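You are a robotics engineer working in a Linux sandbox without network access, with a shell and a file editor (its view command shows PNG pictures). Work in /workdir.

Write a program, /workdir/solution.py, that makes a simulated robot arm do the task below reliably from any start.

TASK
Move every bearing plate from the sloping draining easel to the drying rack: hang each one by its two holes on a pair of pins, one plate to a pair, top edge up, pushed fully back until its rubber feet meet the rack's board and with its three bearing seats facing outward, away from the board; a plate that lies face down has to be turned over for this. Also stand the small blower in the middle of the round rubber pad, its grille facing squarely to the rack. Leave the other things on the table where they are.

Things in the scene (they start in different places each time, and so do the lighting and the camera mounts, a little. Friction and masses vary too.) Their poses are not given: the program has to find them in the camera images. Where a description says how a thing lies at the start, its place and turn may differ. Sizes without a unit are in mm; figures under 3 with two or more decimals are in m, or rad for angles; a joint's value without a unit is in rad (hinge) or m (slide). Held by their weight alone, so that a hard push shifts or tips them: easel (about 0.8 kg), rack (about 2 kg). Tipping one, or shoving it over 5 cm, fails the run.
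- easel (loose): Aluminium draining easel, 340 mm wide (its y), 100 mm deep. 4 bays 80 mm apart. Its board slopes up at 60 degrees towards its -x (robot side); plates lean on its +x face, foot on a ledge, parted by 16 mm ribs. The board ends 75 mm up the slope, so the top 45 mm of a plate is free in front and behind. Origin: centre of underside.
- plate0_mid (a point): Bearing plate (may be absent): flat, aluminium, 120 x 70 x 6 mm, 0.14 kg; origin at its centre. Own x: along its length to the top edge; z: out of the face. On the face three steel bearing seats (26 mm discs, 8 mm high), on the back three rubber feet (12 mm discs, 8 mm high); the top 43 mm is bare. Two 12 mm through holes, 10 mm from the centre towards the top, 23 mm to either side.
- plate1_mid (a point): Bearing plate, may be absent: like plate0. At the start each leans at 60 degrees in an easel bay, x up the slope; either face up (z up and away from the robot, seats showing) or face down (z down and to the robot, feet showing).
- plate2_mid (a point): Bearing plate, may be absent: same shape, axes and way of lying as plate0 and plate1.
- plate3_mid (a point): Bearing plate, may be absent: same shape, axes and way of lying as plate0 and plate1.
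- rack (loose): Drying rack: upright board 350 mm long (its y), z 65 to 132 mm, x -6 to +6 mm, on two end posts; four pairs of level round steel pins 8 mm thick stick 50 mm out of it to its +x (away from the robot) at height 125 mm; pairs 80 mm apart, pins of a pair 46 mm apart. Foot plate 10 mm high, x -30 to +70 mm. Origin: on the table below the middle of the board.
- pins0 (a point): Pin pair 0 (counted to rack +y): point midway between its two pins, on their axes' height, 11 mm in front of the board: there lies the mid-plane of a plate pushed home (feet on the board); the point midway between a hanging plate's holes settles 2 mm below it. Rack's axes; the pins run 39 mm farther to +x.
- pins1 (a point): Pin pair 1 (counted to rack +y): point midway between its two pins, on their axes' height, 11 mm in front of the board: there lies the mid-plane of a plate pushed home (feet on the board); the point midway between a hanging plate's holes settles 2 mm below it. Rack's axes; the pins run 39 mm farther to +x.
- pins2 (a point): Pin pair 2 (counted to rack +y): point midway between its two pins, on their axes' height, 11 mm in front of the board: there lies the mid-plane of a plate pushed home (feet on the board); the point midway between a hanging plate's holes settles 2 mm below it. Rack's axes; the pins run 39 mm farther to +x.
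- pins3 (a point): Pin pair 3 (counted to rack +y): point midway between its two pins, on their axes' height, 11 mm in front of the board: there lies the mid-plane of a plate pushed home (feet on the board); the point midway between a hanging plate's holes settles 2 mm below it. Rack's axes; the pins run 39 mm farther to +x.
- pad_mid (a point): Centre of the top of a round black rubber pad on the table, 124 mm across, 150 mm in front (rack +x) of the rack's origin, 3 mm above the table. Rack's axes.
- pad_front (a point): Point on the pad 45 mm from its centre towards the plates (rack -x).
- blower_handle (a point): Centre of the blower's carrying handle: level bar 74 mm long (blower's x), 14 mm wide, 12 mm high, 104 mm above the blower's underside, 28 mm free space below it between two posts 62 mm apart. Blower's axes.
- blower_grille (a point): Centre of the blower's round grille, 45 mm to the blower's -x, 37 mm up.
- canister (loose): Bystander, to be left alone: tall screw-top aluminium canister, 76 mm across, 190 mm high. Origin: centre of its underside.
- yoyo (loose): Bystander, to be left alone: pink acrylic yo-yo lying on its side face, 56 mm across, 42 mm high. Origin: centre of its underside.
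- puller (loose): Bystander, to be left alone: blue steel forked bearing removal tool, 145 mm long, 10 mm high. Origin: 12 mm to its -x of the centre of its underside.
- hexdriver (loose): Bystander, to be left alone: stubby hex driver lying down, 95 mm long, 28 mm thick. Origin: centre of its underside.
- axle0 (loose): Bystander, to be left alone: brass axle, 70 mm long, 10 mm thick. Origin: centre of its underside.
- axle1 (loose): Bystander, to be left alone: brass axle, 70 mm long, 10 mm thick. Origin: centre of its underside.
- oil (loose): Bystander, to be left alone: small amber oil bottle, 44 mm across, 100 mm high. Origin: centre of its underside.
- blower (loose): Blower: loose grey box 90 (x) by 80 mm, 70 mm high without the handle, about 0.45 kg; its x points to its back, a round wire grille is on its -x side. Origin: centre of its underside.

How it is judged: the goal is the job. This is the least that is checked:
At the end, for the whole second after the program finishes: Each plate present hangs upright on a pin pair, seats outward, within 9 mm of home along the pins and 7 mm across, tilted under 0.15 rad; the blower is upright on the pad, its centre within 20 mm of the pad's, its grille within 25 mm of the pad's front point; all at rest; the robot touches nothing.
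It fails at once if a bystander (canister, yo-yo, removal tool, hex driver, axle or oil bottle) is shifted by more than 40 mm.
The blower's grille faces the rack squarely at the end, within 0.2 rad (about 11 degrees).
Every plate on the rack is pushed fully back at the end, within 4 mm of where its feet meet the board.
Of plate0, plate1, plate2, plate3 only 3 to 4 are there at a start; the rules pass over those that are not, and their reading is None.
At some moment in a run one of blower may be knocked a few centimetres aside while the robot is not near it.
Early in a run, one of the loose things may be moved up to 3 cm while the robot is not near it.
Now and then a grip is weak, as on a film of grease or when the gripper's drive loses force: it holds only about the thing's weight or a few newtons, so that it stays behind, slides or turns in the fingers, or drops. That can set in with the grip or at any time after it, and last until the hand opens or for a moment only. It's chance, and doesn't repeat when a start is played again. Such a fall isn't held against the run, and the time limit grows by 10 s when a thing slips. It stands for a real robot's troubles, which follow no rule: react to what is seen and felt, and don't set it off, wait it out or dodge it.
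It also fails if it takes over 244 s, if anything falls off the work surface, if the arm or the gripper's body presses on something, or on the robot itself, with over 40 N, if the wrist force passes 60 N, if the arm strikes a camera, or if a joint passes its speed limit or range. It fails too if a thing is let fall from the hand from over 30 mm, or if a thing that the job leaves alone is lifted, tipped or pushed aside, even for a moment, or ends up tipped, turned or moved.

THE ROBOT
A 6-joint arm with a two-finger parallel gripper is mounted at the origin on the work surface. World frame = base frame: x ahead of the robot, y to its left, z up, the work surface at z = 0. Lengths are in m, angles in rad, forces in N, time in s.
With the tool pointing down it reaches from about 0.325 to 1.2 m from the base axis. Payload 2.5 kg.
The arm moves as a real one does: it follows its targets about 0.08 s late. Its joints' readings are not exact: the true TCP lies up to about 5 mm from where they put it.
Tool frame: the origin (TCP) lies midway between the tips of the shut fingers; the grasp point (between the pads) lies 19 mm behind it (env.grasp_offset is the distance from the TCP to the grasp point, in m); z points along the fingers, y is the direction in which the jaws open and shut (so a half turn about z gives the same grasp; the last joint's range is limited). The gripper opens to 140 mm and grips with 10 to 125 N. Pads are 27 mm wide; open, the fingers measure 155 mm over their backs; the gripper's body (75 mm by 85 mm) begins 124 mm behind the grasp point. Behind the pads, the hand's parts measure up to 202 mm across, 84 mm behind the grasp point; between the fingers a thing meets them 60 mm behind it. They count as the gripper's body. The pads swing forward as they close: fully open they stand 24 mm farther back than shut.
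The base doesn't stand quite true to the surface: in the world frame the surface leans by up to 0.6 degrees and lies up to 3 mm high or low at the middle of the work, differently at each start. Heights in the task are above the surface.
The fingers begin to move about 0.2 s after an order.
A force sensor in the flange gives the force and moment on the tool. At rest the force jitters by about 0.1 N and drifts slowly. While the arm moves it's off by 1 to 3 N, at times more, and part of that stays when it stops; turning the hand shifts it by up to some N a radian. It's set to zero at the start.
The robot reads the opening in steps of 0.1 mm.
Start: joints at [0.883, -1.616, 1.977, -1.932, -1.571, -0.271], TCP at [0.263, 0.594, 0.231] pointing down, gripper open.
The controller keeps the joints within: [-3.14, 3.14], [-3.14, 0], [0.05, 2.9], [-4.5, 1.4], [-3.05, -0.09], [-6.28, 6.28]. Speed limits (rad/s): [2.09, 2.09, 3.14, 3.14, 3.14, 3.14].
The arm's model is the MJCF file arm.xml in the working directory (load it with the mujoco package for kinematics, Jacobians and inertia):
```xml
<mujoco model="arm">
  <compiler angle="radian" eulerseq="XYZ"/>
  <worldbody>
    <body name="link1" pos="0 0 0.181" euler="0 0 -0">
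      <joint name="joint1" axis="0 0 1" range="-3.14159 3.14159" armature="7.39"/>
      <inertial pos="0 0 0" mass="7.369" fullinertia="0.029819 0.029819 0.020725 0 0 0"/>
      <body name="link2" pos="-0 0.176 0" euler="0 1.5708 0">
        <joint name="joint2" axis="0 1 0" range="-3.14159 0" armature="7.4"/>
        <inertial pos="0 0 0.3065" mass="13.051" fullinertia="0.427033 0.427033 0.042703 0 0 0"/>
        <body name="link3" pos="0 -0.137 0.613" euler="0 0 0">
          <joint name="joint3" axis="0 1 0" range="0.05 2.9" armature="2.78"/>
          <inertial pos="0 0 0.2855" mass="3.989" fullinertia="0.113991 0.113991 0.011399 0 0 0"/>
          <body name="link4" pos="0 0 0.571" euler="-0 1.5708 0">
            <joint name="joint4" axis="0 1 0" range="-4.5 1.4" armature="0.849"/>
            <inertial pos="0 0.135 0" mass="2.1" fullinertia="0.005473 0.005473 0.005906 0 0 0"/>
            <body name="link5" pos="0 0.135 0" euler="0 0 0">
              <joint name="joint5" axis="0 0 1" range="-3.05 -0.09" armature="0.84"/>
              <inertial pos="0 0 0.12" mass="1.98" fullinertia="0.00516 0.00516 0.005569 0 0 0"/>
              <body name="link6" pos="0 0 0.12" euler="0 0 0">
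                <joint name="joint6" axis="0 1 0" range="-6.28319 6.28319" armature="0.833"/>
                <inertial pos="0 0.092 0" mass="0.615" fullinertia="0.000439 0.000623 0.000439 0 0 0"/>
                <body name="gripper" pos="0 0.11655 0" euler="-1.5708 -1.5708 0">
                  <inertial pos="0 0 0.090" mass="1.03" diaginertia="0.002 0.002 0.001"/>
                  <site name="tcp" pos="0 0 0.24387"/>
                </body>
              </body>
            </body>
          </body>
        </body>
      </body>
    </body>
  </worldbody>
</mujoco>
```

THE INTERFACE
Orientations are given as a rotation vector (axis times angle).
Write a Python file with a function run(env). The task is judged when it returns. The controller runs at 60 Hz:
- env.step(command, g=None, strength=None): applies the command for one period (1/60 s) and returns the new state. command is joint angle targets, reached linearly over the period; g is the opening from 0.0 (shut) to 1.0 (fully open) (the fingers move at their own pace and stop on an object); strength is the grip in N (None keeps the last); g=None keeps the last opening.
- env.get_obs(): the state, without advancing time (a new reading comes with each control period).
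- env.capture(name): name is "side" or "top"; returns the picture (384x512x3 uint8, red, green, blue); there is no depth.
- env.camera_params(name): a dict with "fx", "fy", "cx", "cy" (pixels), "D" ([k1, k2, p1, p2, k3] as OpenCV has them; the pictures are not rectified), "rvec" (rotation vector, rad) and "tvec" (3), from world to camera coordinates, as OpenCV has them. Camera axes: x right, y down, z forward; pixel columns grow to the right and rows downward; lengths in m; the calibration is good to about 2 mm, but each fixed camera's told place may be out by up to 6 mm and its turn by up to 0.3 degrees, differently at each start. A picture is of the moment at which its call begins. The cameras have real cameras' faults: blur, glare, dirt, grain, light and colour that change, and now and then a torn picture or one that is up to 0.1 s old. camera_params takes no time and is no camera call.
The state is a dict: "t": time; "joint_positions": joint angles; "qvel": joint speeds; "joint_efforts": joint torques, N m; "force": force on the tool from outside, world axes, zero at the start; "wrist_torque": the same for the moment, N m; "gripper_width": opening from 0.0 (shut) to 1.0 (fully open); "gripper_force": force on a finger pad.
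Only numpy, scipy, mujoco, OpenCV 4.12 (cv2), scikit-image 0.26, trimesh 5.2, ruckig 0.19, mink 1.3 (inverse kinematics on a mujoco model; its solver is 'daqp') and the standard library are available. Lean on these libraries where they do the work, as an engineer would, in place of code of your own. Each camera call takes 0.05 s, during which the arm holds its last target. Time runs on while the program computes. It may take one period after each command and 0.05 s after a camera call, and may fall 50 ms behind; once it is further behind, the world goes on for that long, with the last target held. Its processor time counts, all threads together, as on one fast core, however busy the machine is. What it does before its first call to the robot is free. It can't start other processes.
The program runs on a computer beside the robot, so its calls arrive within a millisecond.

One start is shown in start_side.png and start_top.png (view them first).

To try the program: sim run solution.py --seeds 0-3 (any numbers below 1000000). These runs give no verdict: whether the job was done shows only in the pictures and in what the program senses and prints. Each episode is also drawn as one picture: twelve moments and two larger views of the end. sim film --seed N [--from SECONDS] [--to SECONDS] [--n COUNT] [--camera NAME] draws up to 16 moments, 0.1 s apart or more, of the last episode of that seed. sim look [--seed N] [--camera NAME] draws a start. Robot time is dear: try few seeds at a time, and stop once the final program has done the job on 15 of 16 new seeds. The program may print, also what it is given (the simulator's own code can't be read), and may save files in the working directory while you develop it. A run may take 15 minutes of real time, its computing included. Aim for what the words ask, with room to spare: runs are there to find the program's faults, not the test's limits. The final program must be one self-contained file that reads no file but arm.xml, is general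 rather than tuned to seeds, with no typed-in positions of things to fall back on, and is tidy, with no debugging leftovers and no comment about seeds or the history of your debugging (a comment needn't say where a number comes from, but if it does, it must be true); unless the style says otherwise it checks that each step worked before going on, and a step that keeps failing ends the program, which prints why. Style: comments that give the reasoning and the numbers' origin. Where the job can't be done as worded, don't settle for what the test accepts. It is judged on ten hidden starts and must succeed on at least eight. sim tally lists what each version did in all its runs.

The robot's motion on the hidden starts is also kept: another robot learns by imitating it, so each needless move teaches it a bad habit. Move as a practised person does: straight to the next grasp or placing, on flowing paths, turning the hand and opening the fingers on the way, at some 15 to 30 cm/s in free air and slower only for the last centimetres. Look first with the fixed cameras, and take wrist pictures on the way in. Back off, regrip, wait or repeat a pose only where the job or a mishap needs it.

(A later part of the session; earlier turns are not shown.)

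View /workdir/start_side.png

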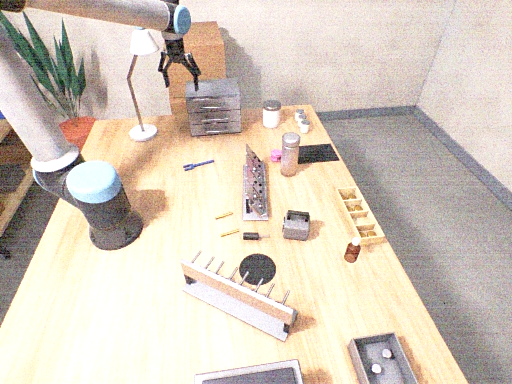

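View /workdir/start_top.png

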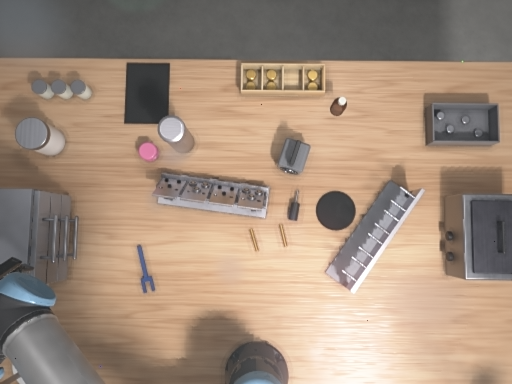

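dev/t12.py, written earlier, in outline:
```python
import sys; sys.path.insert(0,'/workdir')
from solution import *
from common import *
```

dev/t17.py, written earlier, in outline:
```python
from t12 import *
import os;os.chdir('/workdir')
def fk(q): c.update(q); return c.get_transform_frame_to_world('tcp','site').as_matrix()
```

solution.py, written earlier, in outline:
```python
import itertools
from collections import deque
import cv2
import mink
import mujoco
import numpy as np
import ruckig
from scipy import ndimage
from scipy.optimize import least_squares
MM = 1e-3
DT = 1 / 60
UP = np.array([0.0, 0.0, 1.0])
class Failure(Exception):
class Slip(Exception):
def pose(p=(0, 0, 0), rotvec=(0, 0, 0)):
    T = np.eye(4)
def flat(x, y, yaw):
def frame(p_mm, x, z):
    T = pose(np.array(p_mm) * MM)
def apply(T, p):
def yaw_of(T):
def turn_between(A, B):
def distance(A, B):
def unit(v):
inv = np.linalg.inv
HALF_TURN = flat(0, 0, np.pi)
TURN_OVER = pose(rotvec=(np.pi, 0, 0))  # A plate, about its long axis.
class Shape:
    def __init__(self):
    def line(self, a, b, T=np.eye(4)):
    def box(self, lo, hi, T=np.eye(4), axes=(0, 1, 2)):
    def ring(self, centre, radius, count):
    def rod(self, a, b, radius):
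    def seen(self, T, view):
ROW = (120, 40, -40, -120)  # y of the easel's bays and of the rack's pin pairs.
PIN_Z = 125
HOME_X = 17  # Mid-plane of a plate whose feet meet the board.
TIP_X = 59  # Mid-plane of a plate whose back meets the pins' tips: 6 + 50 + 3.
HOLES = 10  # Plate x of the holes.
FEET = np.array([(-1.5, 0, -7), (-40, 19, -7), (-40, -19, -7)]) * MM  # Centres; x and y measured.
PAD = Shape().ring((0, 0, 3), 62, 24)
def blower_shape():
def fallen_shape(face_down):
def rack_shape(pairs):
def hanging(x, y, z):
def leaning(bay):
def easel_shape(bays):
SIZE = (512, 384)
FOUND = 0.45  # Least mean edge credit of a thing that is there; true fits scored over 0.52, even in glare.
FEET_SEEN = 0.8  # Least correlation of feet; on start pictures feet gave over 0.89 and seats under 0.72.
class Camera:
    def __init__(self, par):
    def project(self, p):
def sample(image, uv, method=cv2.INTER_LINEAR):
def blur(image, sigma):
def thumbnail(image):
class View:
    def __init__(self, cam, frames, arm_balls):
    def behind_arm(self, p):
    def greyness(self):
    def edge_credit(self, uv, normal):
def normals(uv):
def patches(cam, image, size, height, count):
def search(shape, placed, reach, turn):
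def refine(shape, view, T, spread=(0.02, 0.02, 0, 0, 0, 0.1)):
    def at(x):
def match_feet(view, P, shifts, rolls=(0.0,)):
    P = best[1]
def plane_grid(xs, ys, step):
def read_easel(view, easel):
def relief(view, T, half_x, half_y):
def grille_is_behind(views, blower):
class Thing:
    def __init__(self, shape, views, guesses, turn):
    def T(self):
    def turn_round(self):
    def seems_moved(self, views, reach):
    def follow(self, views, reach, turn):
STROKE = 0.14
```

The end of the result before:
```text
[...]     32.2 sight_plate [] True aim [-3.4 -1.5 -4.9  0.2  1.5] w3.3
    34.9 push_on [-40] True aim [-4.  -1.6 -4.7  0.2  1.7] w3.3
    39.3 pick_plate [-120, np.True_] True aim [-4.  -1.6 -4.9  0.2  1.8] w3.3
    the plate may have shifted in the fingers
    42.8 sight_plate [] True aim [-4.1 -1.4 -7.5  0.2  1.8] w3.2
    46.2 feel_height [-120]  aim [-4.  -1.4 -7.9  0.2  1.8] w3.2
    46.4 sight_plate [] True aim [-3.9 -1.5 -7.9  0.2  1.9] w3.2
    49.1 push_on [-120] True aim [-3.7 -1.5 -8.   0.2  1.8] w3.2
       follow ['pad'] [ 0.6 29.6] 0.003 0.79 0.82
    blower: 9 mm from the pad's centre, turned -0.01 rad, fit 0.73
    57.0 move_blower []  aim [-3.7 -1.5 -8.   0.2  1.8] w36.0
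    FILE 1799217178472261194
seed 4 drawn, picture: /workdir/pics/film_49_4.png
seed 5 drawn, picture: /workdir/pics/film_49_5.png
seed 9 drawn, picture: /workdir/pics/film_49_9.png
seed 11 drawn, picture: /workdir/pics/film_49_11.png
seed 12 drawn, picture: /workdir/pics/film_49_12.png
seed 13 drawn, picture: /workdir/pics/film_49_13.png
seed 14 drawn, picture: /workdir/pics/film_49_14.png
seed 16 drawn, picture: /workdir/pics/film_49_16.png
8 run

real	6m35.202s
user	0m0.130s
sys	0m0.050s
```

```bash
cd /workdir/dev; cat > t18.py <<'E'
from t12 import *
import os;os.chdir('/workdir')
class Env:
    def __init__(s,o): s.o=o
    def get_obs(s): return s.o
rows=[]
for s in(5,11,13,16):
    L=pickle.load(open(f'data/r_{s}.pkl','rb'));P=[p for p in L['pics'] if p[0]=='move_blower']
    sel=[P[0],P[1]]+([P[3],P[6]] if s==13 else [P[-4],P[-1]]); r=[]
    for tag,n,im,o in sel:
        cam=Camera(L['par'][n]);A=Arm(Env(o));b=A.balls();im=cv2.remap(im,*cam.maps,1).copy()
        for x in b:
            uv=cam.project(x[:3]);cv2.circle(im,tuple(uv.astype(int).tolist()),int(x[3]*L['par'][n]['fx']/(cam.P[2]@np.r_[x[:3],1])),(0,255,0))
        r.append(zoom(im,150,70,400,300,2))
    rows.append(np.hstack(r))
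cv2.imwrite('/tmp/a.png',np.vstack(rows))
E
python t18.py
cat > t19.py <<'E'
from t17 import *
import solution
def first2(s):
    L=pickle.load(open(f'data/r_{s}.pkl','rb'));E=L['ev']
    f=[x for x in E if x['name']=='feel_height']
    e=[e for e in E if e['name']=='sight_plate'][0]
    if not f or f[0]['t']>e['t']: return first_case(s)
    V=View(Camera(L['par']['side']),[p[2] for p in L['pics'][e['npic']-3:e['npic']]],np.zeros((0,4)))
    return V,e,apply(inv(e['R'])@e['tcp']@e['grip'],(.01,0,0))/MM+([x for x in E if x['name']=='push_on'][0]['aim'][0],e['aim'][1],f[0]['aim'][2])
S=[0,1,2,3,4,5,6,7,8,9,10,11,13,14,16];C=[first2(s) for s in S]
def shape(rear=True,front=True,foot=True,pad=False,bev=0):
    sh=Shape().box((-30,-175,0),(70,175,10),axes=(0,1,2) if foot else ()).box((-6,-175,65),(6,175,132),axes=(0,2)).line((-6,-175,65),(-6,175,65))
    if rear: sh.line((-6,-175,132-bev),(-6,175,132-bev))
    if front: sh.line((6,-175,132),(6,175,132))
    for y,h in itertools.product(ROW,(-23,23)): sh.rod((18,y+h,125),(56,y+h,125),4)
    if pad: sh.ring((150,0,3),62,24)
    return sh
print(S)
for kw in [{},dict(rear=False),dict(bev=2),dict(rear=False,front=False),dict(foot=False),dict(pad=True),dict(pad=True,rear=False),dict(pad=True,rear=False,front=False),dict(pad=True,bev=2)]:
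  for rot in (.004,.01):
    o=[]
    for V,e,h in C:
        sh=shape(**kw);rk=refine(sh,V,e['rack']['side'],(0.02,0.02,0.005,rot,rot,0.1));rk=refine(sh,V,rk,(0.02,0.02,0.002,rot/3,rot/3,0.1))
        P=rk@hanging(*h);_,sp,mm=match_feet(V,P,plane_grid((-10,10),(-4,4),1))
        n=normals(V.cam.project(apply(rk,np.array([[(0,.1,.13),(0,.15,.13)]]))))[0]; n*=-np.sign(n[1])
        o.append(((sp-V.cam.project(apply(P,FEET)))@n).mean()*3)
    print(kw,rot,np.round(o,1),round(np.mean(o),2),round(np.std(o),2))
E
python t19.py
```

View /tmp/a.png

```text
[0, 1, 2, 3, 4, 5, 6, 7, 8, 9, 10, 11, 13, 14, 16]
{} 0.004 [ 0.   0.   1.   0.8  2.3 -1.   1.1  1.3  1.   0.4  0.5  2.9 -1.2  0.   1.2] 0.69 1.05
{} 0.01 [-0.3 -0.1  1.   0.6  2.2 -1.   1.   1.1  1.  -0.1  0.5  3.1 -1.5  0.   1. ] 0.57 1.11
{'rear': False} 0.004 [-0.6 -0.3  0.6  0.6  1.4 -1.5  0.6  1.1  0.8 -0.9  0.5  2.3 -1.6 -0.1  1. ] 0.26 1.05
{'rear': False} 0.01 [-0.4 -0.2  0.6  0.9  1.4 -2.   0.8  1.2  1.  -0.7  0.4  2.5 -1.9 -0.1  1. ] 0.31 1.17
{'bev': 2} 0.004 [ 0.  -0.2  0.8  0.6  2.1 -0.7  0.9  1.1  0.8 -0.3  0.5  2.7 -1.1 -0.2  0.9] 0.53 0.97
{'bev': 2} 0.01 [-0.2 -0.   0.9  0.5  2.1 -0.9  1.   1.   0.8 -0.2  0.5  2.9 -1.5 -0.   1. ] 0.52 1.05
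{'rear': False, 'front': False} 0.004 [-0.4 -0.3  0.5  0.5  0.9 -1.5  0.8  0.8  1.1 -0.7  0.3  1.4 -0.9 -0.3  1. ] 0.21 0.82
{'rear': False, 'front': False} 0.01 [-0.3 -0.2  0.5  0.8  0.8 -1.5  0.8  1.   1.2 -0.6 -0.1  1.4 -1.2 -0.3  0.9] 0.21 0.85
{'foot': False} 0.004 [-0.4 -0.   0.5  0.7  1.3 -0.8  0.9  0.7  0.9  0.7  0.2  1.9 -1.  -0.5  0.9] 0.4 0.77
{'foot': False} 0.01 [-0.7 -0.3  0.2 -0.3  1.1 -0.7  0.5  0.   0.6  0.5  0.1  1.3 -1.4 -0.9  0.2] 0.01 0.72
{'pad': True} 0.004 [ 0.7  1.1  1.   1.1  2.2  0.8  1.4  1.5  1.7  1.3  1.1  2.7 -0.1  0.4  1.6] 1.23 0.67
{'pad': True} 0.01 [ 0.7  1.   1.   1.2  2.2  1.2  1.4  1.4  1.7  1.2  1.2  2.8 -0.3  0.5  1.6] 1.24 0.67
{'pad': True, 'rear': False} 0.004 [-0.   0.6  0.4  0.7  1.4 -0.6  0.9  1.1  1.2  0.1  1.1  2.1 -0.6  0.1  1.2] 0.65 0.72
{'pad': True, 'rear': False} 0.01 [-0.2  0.6  0.4  0.8  1.3 -0.7  0.9  1.   1.2 -0.1  0.9  2.1 -0.7  0.2  1.2] 0.58 0.75
{'pad': True, 'rear': False, 'front': False} 0.004 [-0.1  0.5  0.5  0.5  1.1 -0.8  1.   1.   1.5 -0.2  0.6  1.9 -0.3 -0.3  0.8] 0.51 0.72
{'pad': True, 'rear': False, 'front': False} 0.01 [-0.2  0.3  0.5  0.5  0.9 -1.1  0.9  0.8  1.3 -0.5  0.1  1.8 -0.6 -0.4  0.7] 0.34 0.75
{'pad': True, 'bev': 2} 0.004 [0.5 0.8 0.7 0.8 2.  0.9 1.2 1.2 1.4 0.8 0.8 2.4 0.1 0.1 1.3] 1.02 0.61
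{'pad': True, 'bev': 2} 0.01 [ 0.3  0.8  0.8  0.9  2.   1.1  1.2  1.2  1.4  0.7  0.8  2.6 -0.   0.1  1.3] 1.01 0.64
```

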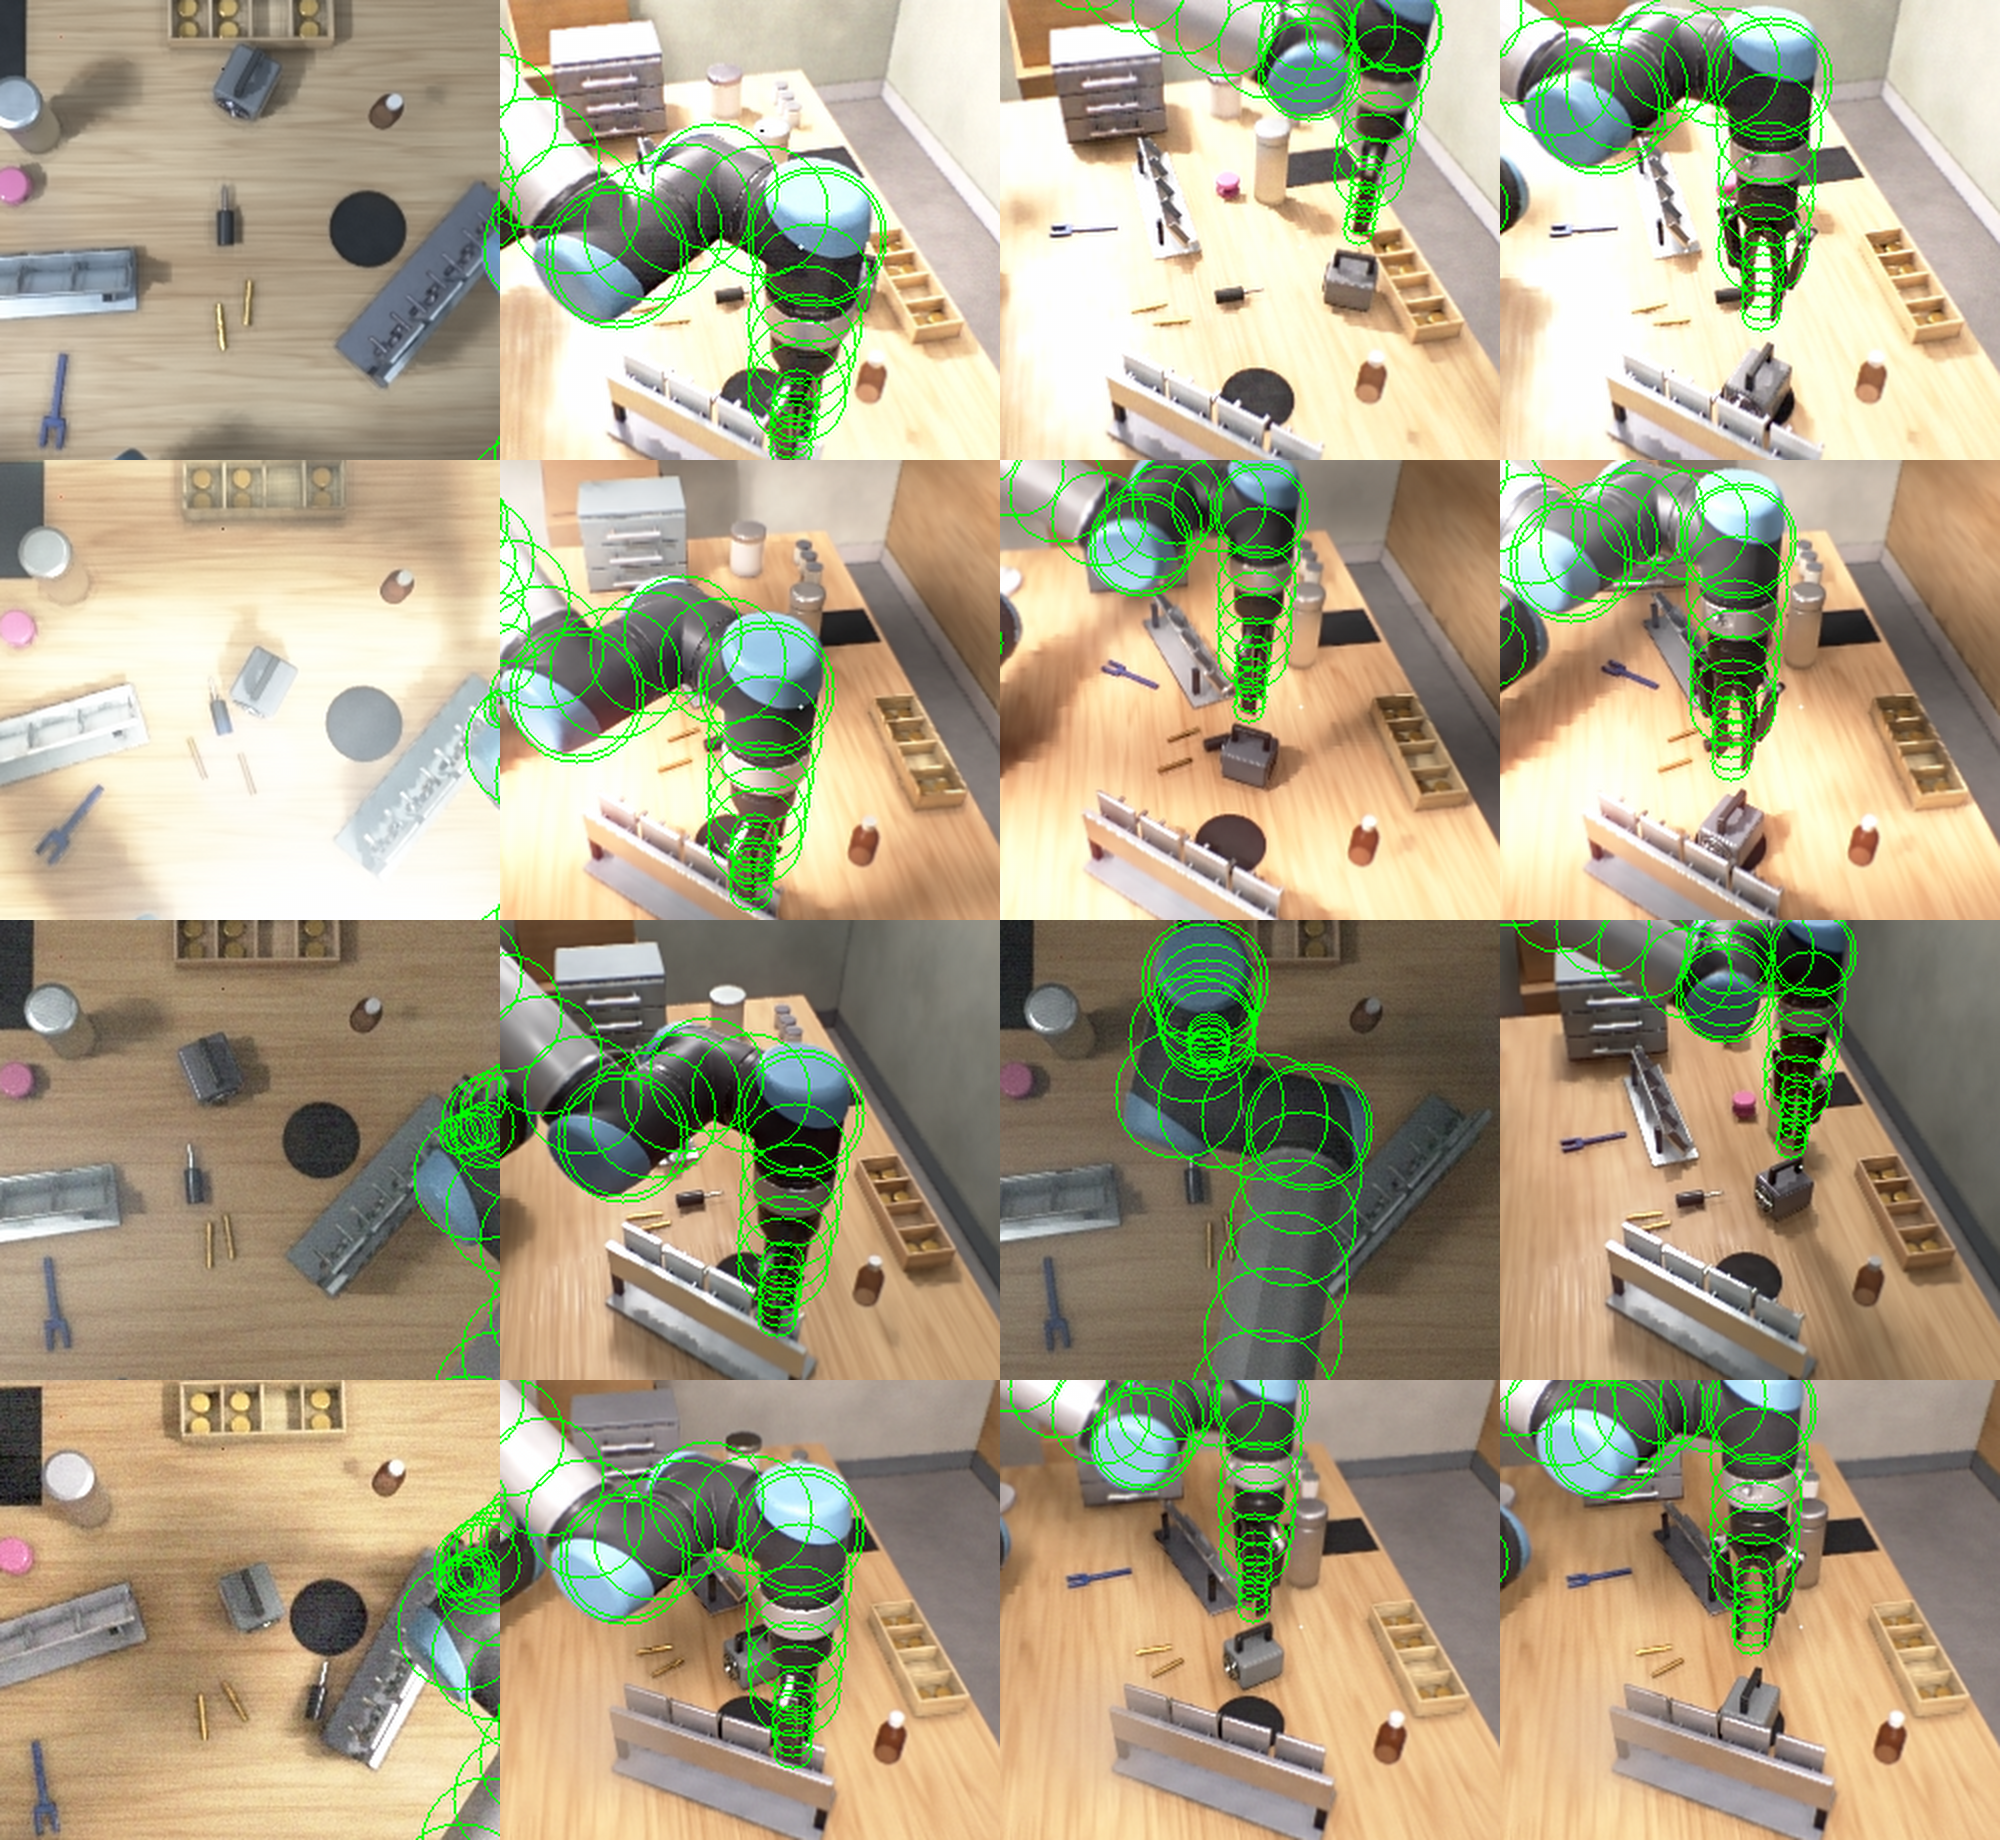

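```bash
cd /workdir/dev; cat > t20.py <<'E'
from t12 import *
import os;os.chdir('/workdir')
m=mujoco.MjModel.from_xml_path('arm.xml');c=mink.Configuration(m)
def fk(q): c.update(q); return c.get_transform_frame_to_world('tcp','site').as_matrix()
no=np.zeros((0,4));out=[]
for s in (4,5,6,7,8,9,10,11,12,13,14,16):
    L=pickle.load(open(f'data/r_{s}.pkl','rb'));e=L['ev'][-1];cam={n:Camera(L['par'][n]) for n in L['par']}
    V=View(cam['side'],[p[2] for p in L['pics'][-3:]],no)
    goal=e['rack']['side']@pose((.15,0,.003));sh=blower_shape().box((-156,-175,0),(-128,175,175),axes=())
    T=refine(sh,V,search(sh,[(V,goal)],.03,.3)[1][0])
    g=[x for x in L['ev'] if x['name']=='grasp'][-1]['tcp'];G=flat(*g[:2,3],yaw_of(g)); 
    if abs(yaw_of(G))>1.6:G=G@HALF_TURN
    P=[p for p in L['pics'] if p[0]=='move_blower'];o=[]
    for n,p in(('top',P[0]),('side',P[-4])):
        v=View(cam[n],[p[2]],no);sc,(B,)=search(blower_shape(),[(v,G)],.021,.1);B=refine(blower_shape(),v,B);o.append(((inv(G)@B)[:2,3]*1e3,round(float(sc),2)))
    print(s,'placed',(inv(goal)@T)[:2,3]*1e3,'side-R',(inv(e['R'])@e['rack']['side'])[:2,3]*1e3,'aimx',e['aim'][0].round(1),'blower-grasp',o)
    u,v=V.cam.project(goal[:3,3]).astype(int);im=zoom(cv2.remap(L['pics'][-1][2],*cam['side'].maps,1),u-35,v-45,u+35,v+25,6)
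    for X,col in((T,(0,255,0)),):
      for p in np.r_[V.cam.project(apply(X,sh.seen(X,V)))[:,::2].reshape(-1,2),V.cam.project(apply(goal,PAD.seen(goal,V)))[:,0]]: cv2.circle(im,tuple(((p-(u-35,v-45)+.5)*6).astype(int).tolist()),1,col,-1)
    out.append(im)
cv2.imwrite('/tmp/a.png',np.vstack([np.hstack(out[i:i+4]) for i in range(0,12,4)]))
E
python t20.py
```

View /tmp/a.png

```text
4 placed [-3. -2.] side-R [ 1.1 -1.5] aimx -1.8 blower-grasp [(array([-0.5,  0.5]), 0.63), (array([ 0.8, -0.5]), 0.7)]
5 placed [-6.1 -4.9] side-R [-0.6 -0.4] aimx -0.8 blower-grasp [(array([-2.1, -1.2]), 0.54), (array([2.5, 1.1]), 0.68)]
6 placed [-6.3 -4.9] side-R [4.6 1. ] aimx 3.5 blower-grasp [(array([-3.5, -1.2]), 0.61), (array([1.5, 1. ]), 0.72)]
7 placed [-3.5 -2. ] side-R [1.3 1.6] aimx 0.3 blower-grasp [(array([ 3.5, -1.6]), 0.6), (array([-2.5,  3.3]), 0.71)]
8 placed [-8.6 -7.3] side-R [-1.7 -0.9] aimx -3.4 blower-grasp [(array([0.2, 4.8]), 0.64), (array([ 1. , -4.7]), 0.67)]
9 placed [-5.9 -6.1] side-R [-1.7  4.7] aimx 2.4 blower-grasp [(array([ 5.3, -1.8]), 0.6), (array([-5.3, -1.3]), 0.63)]
10 placed [-2.9 -3.5] side-R [2.9 1.9] aimx 2.2 blower-grasp [(array([-21.6,   8.1]), 0.41), (array([-0.4,  4.9]), 0.6)]
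11 placed [-2.2 -2.8] side-R [ 2.1 -3.1] aimx -1.8 blower-grasp [(array([-3.7, -1.6]), 0.45), (array([3.8, 1.4]), 0.62)]
12 placed [-0.2 -2.3] side-R [-0.   2.6] aimx 2.1 blower-grasp [(array([ 3.3, -1.7]), 0.61), (array([-1.3,  1.9]), 0.67)]
13 placed [-14.1  -7.6] side-R [-2.3  3.5] aimx 3.1 blower-grasp [(array([8.6, 0.4]), 0.53), (array([0.5, 2.5]), 0.69)]
14 placed [-4.9 -3.4] side-R [-2.2 -0.9] aimx 0.5 blower-grasp [(array([1.4, 5.8]), 0.58), (array([-2.1, -5.8]), 0.68)]
16 placed [-9.6 -3.3] side-R [ 3.7 -0.8] aimx -3.7 blower-grasp [(array([-3. ,  0.2]), 0.62), (array([ 2.7, -0.2]), 0.67)]
```

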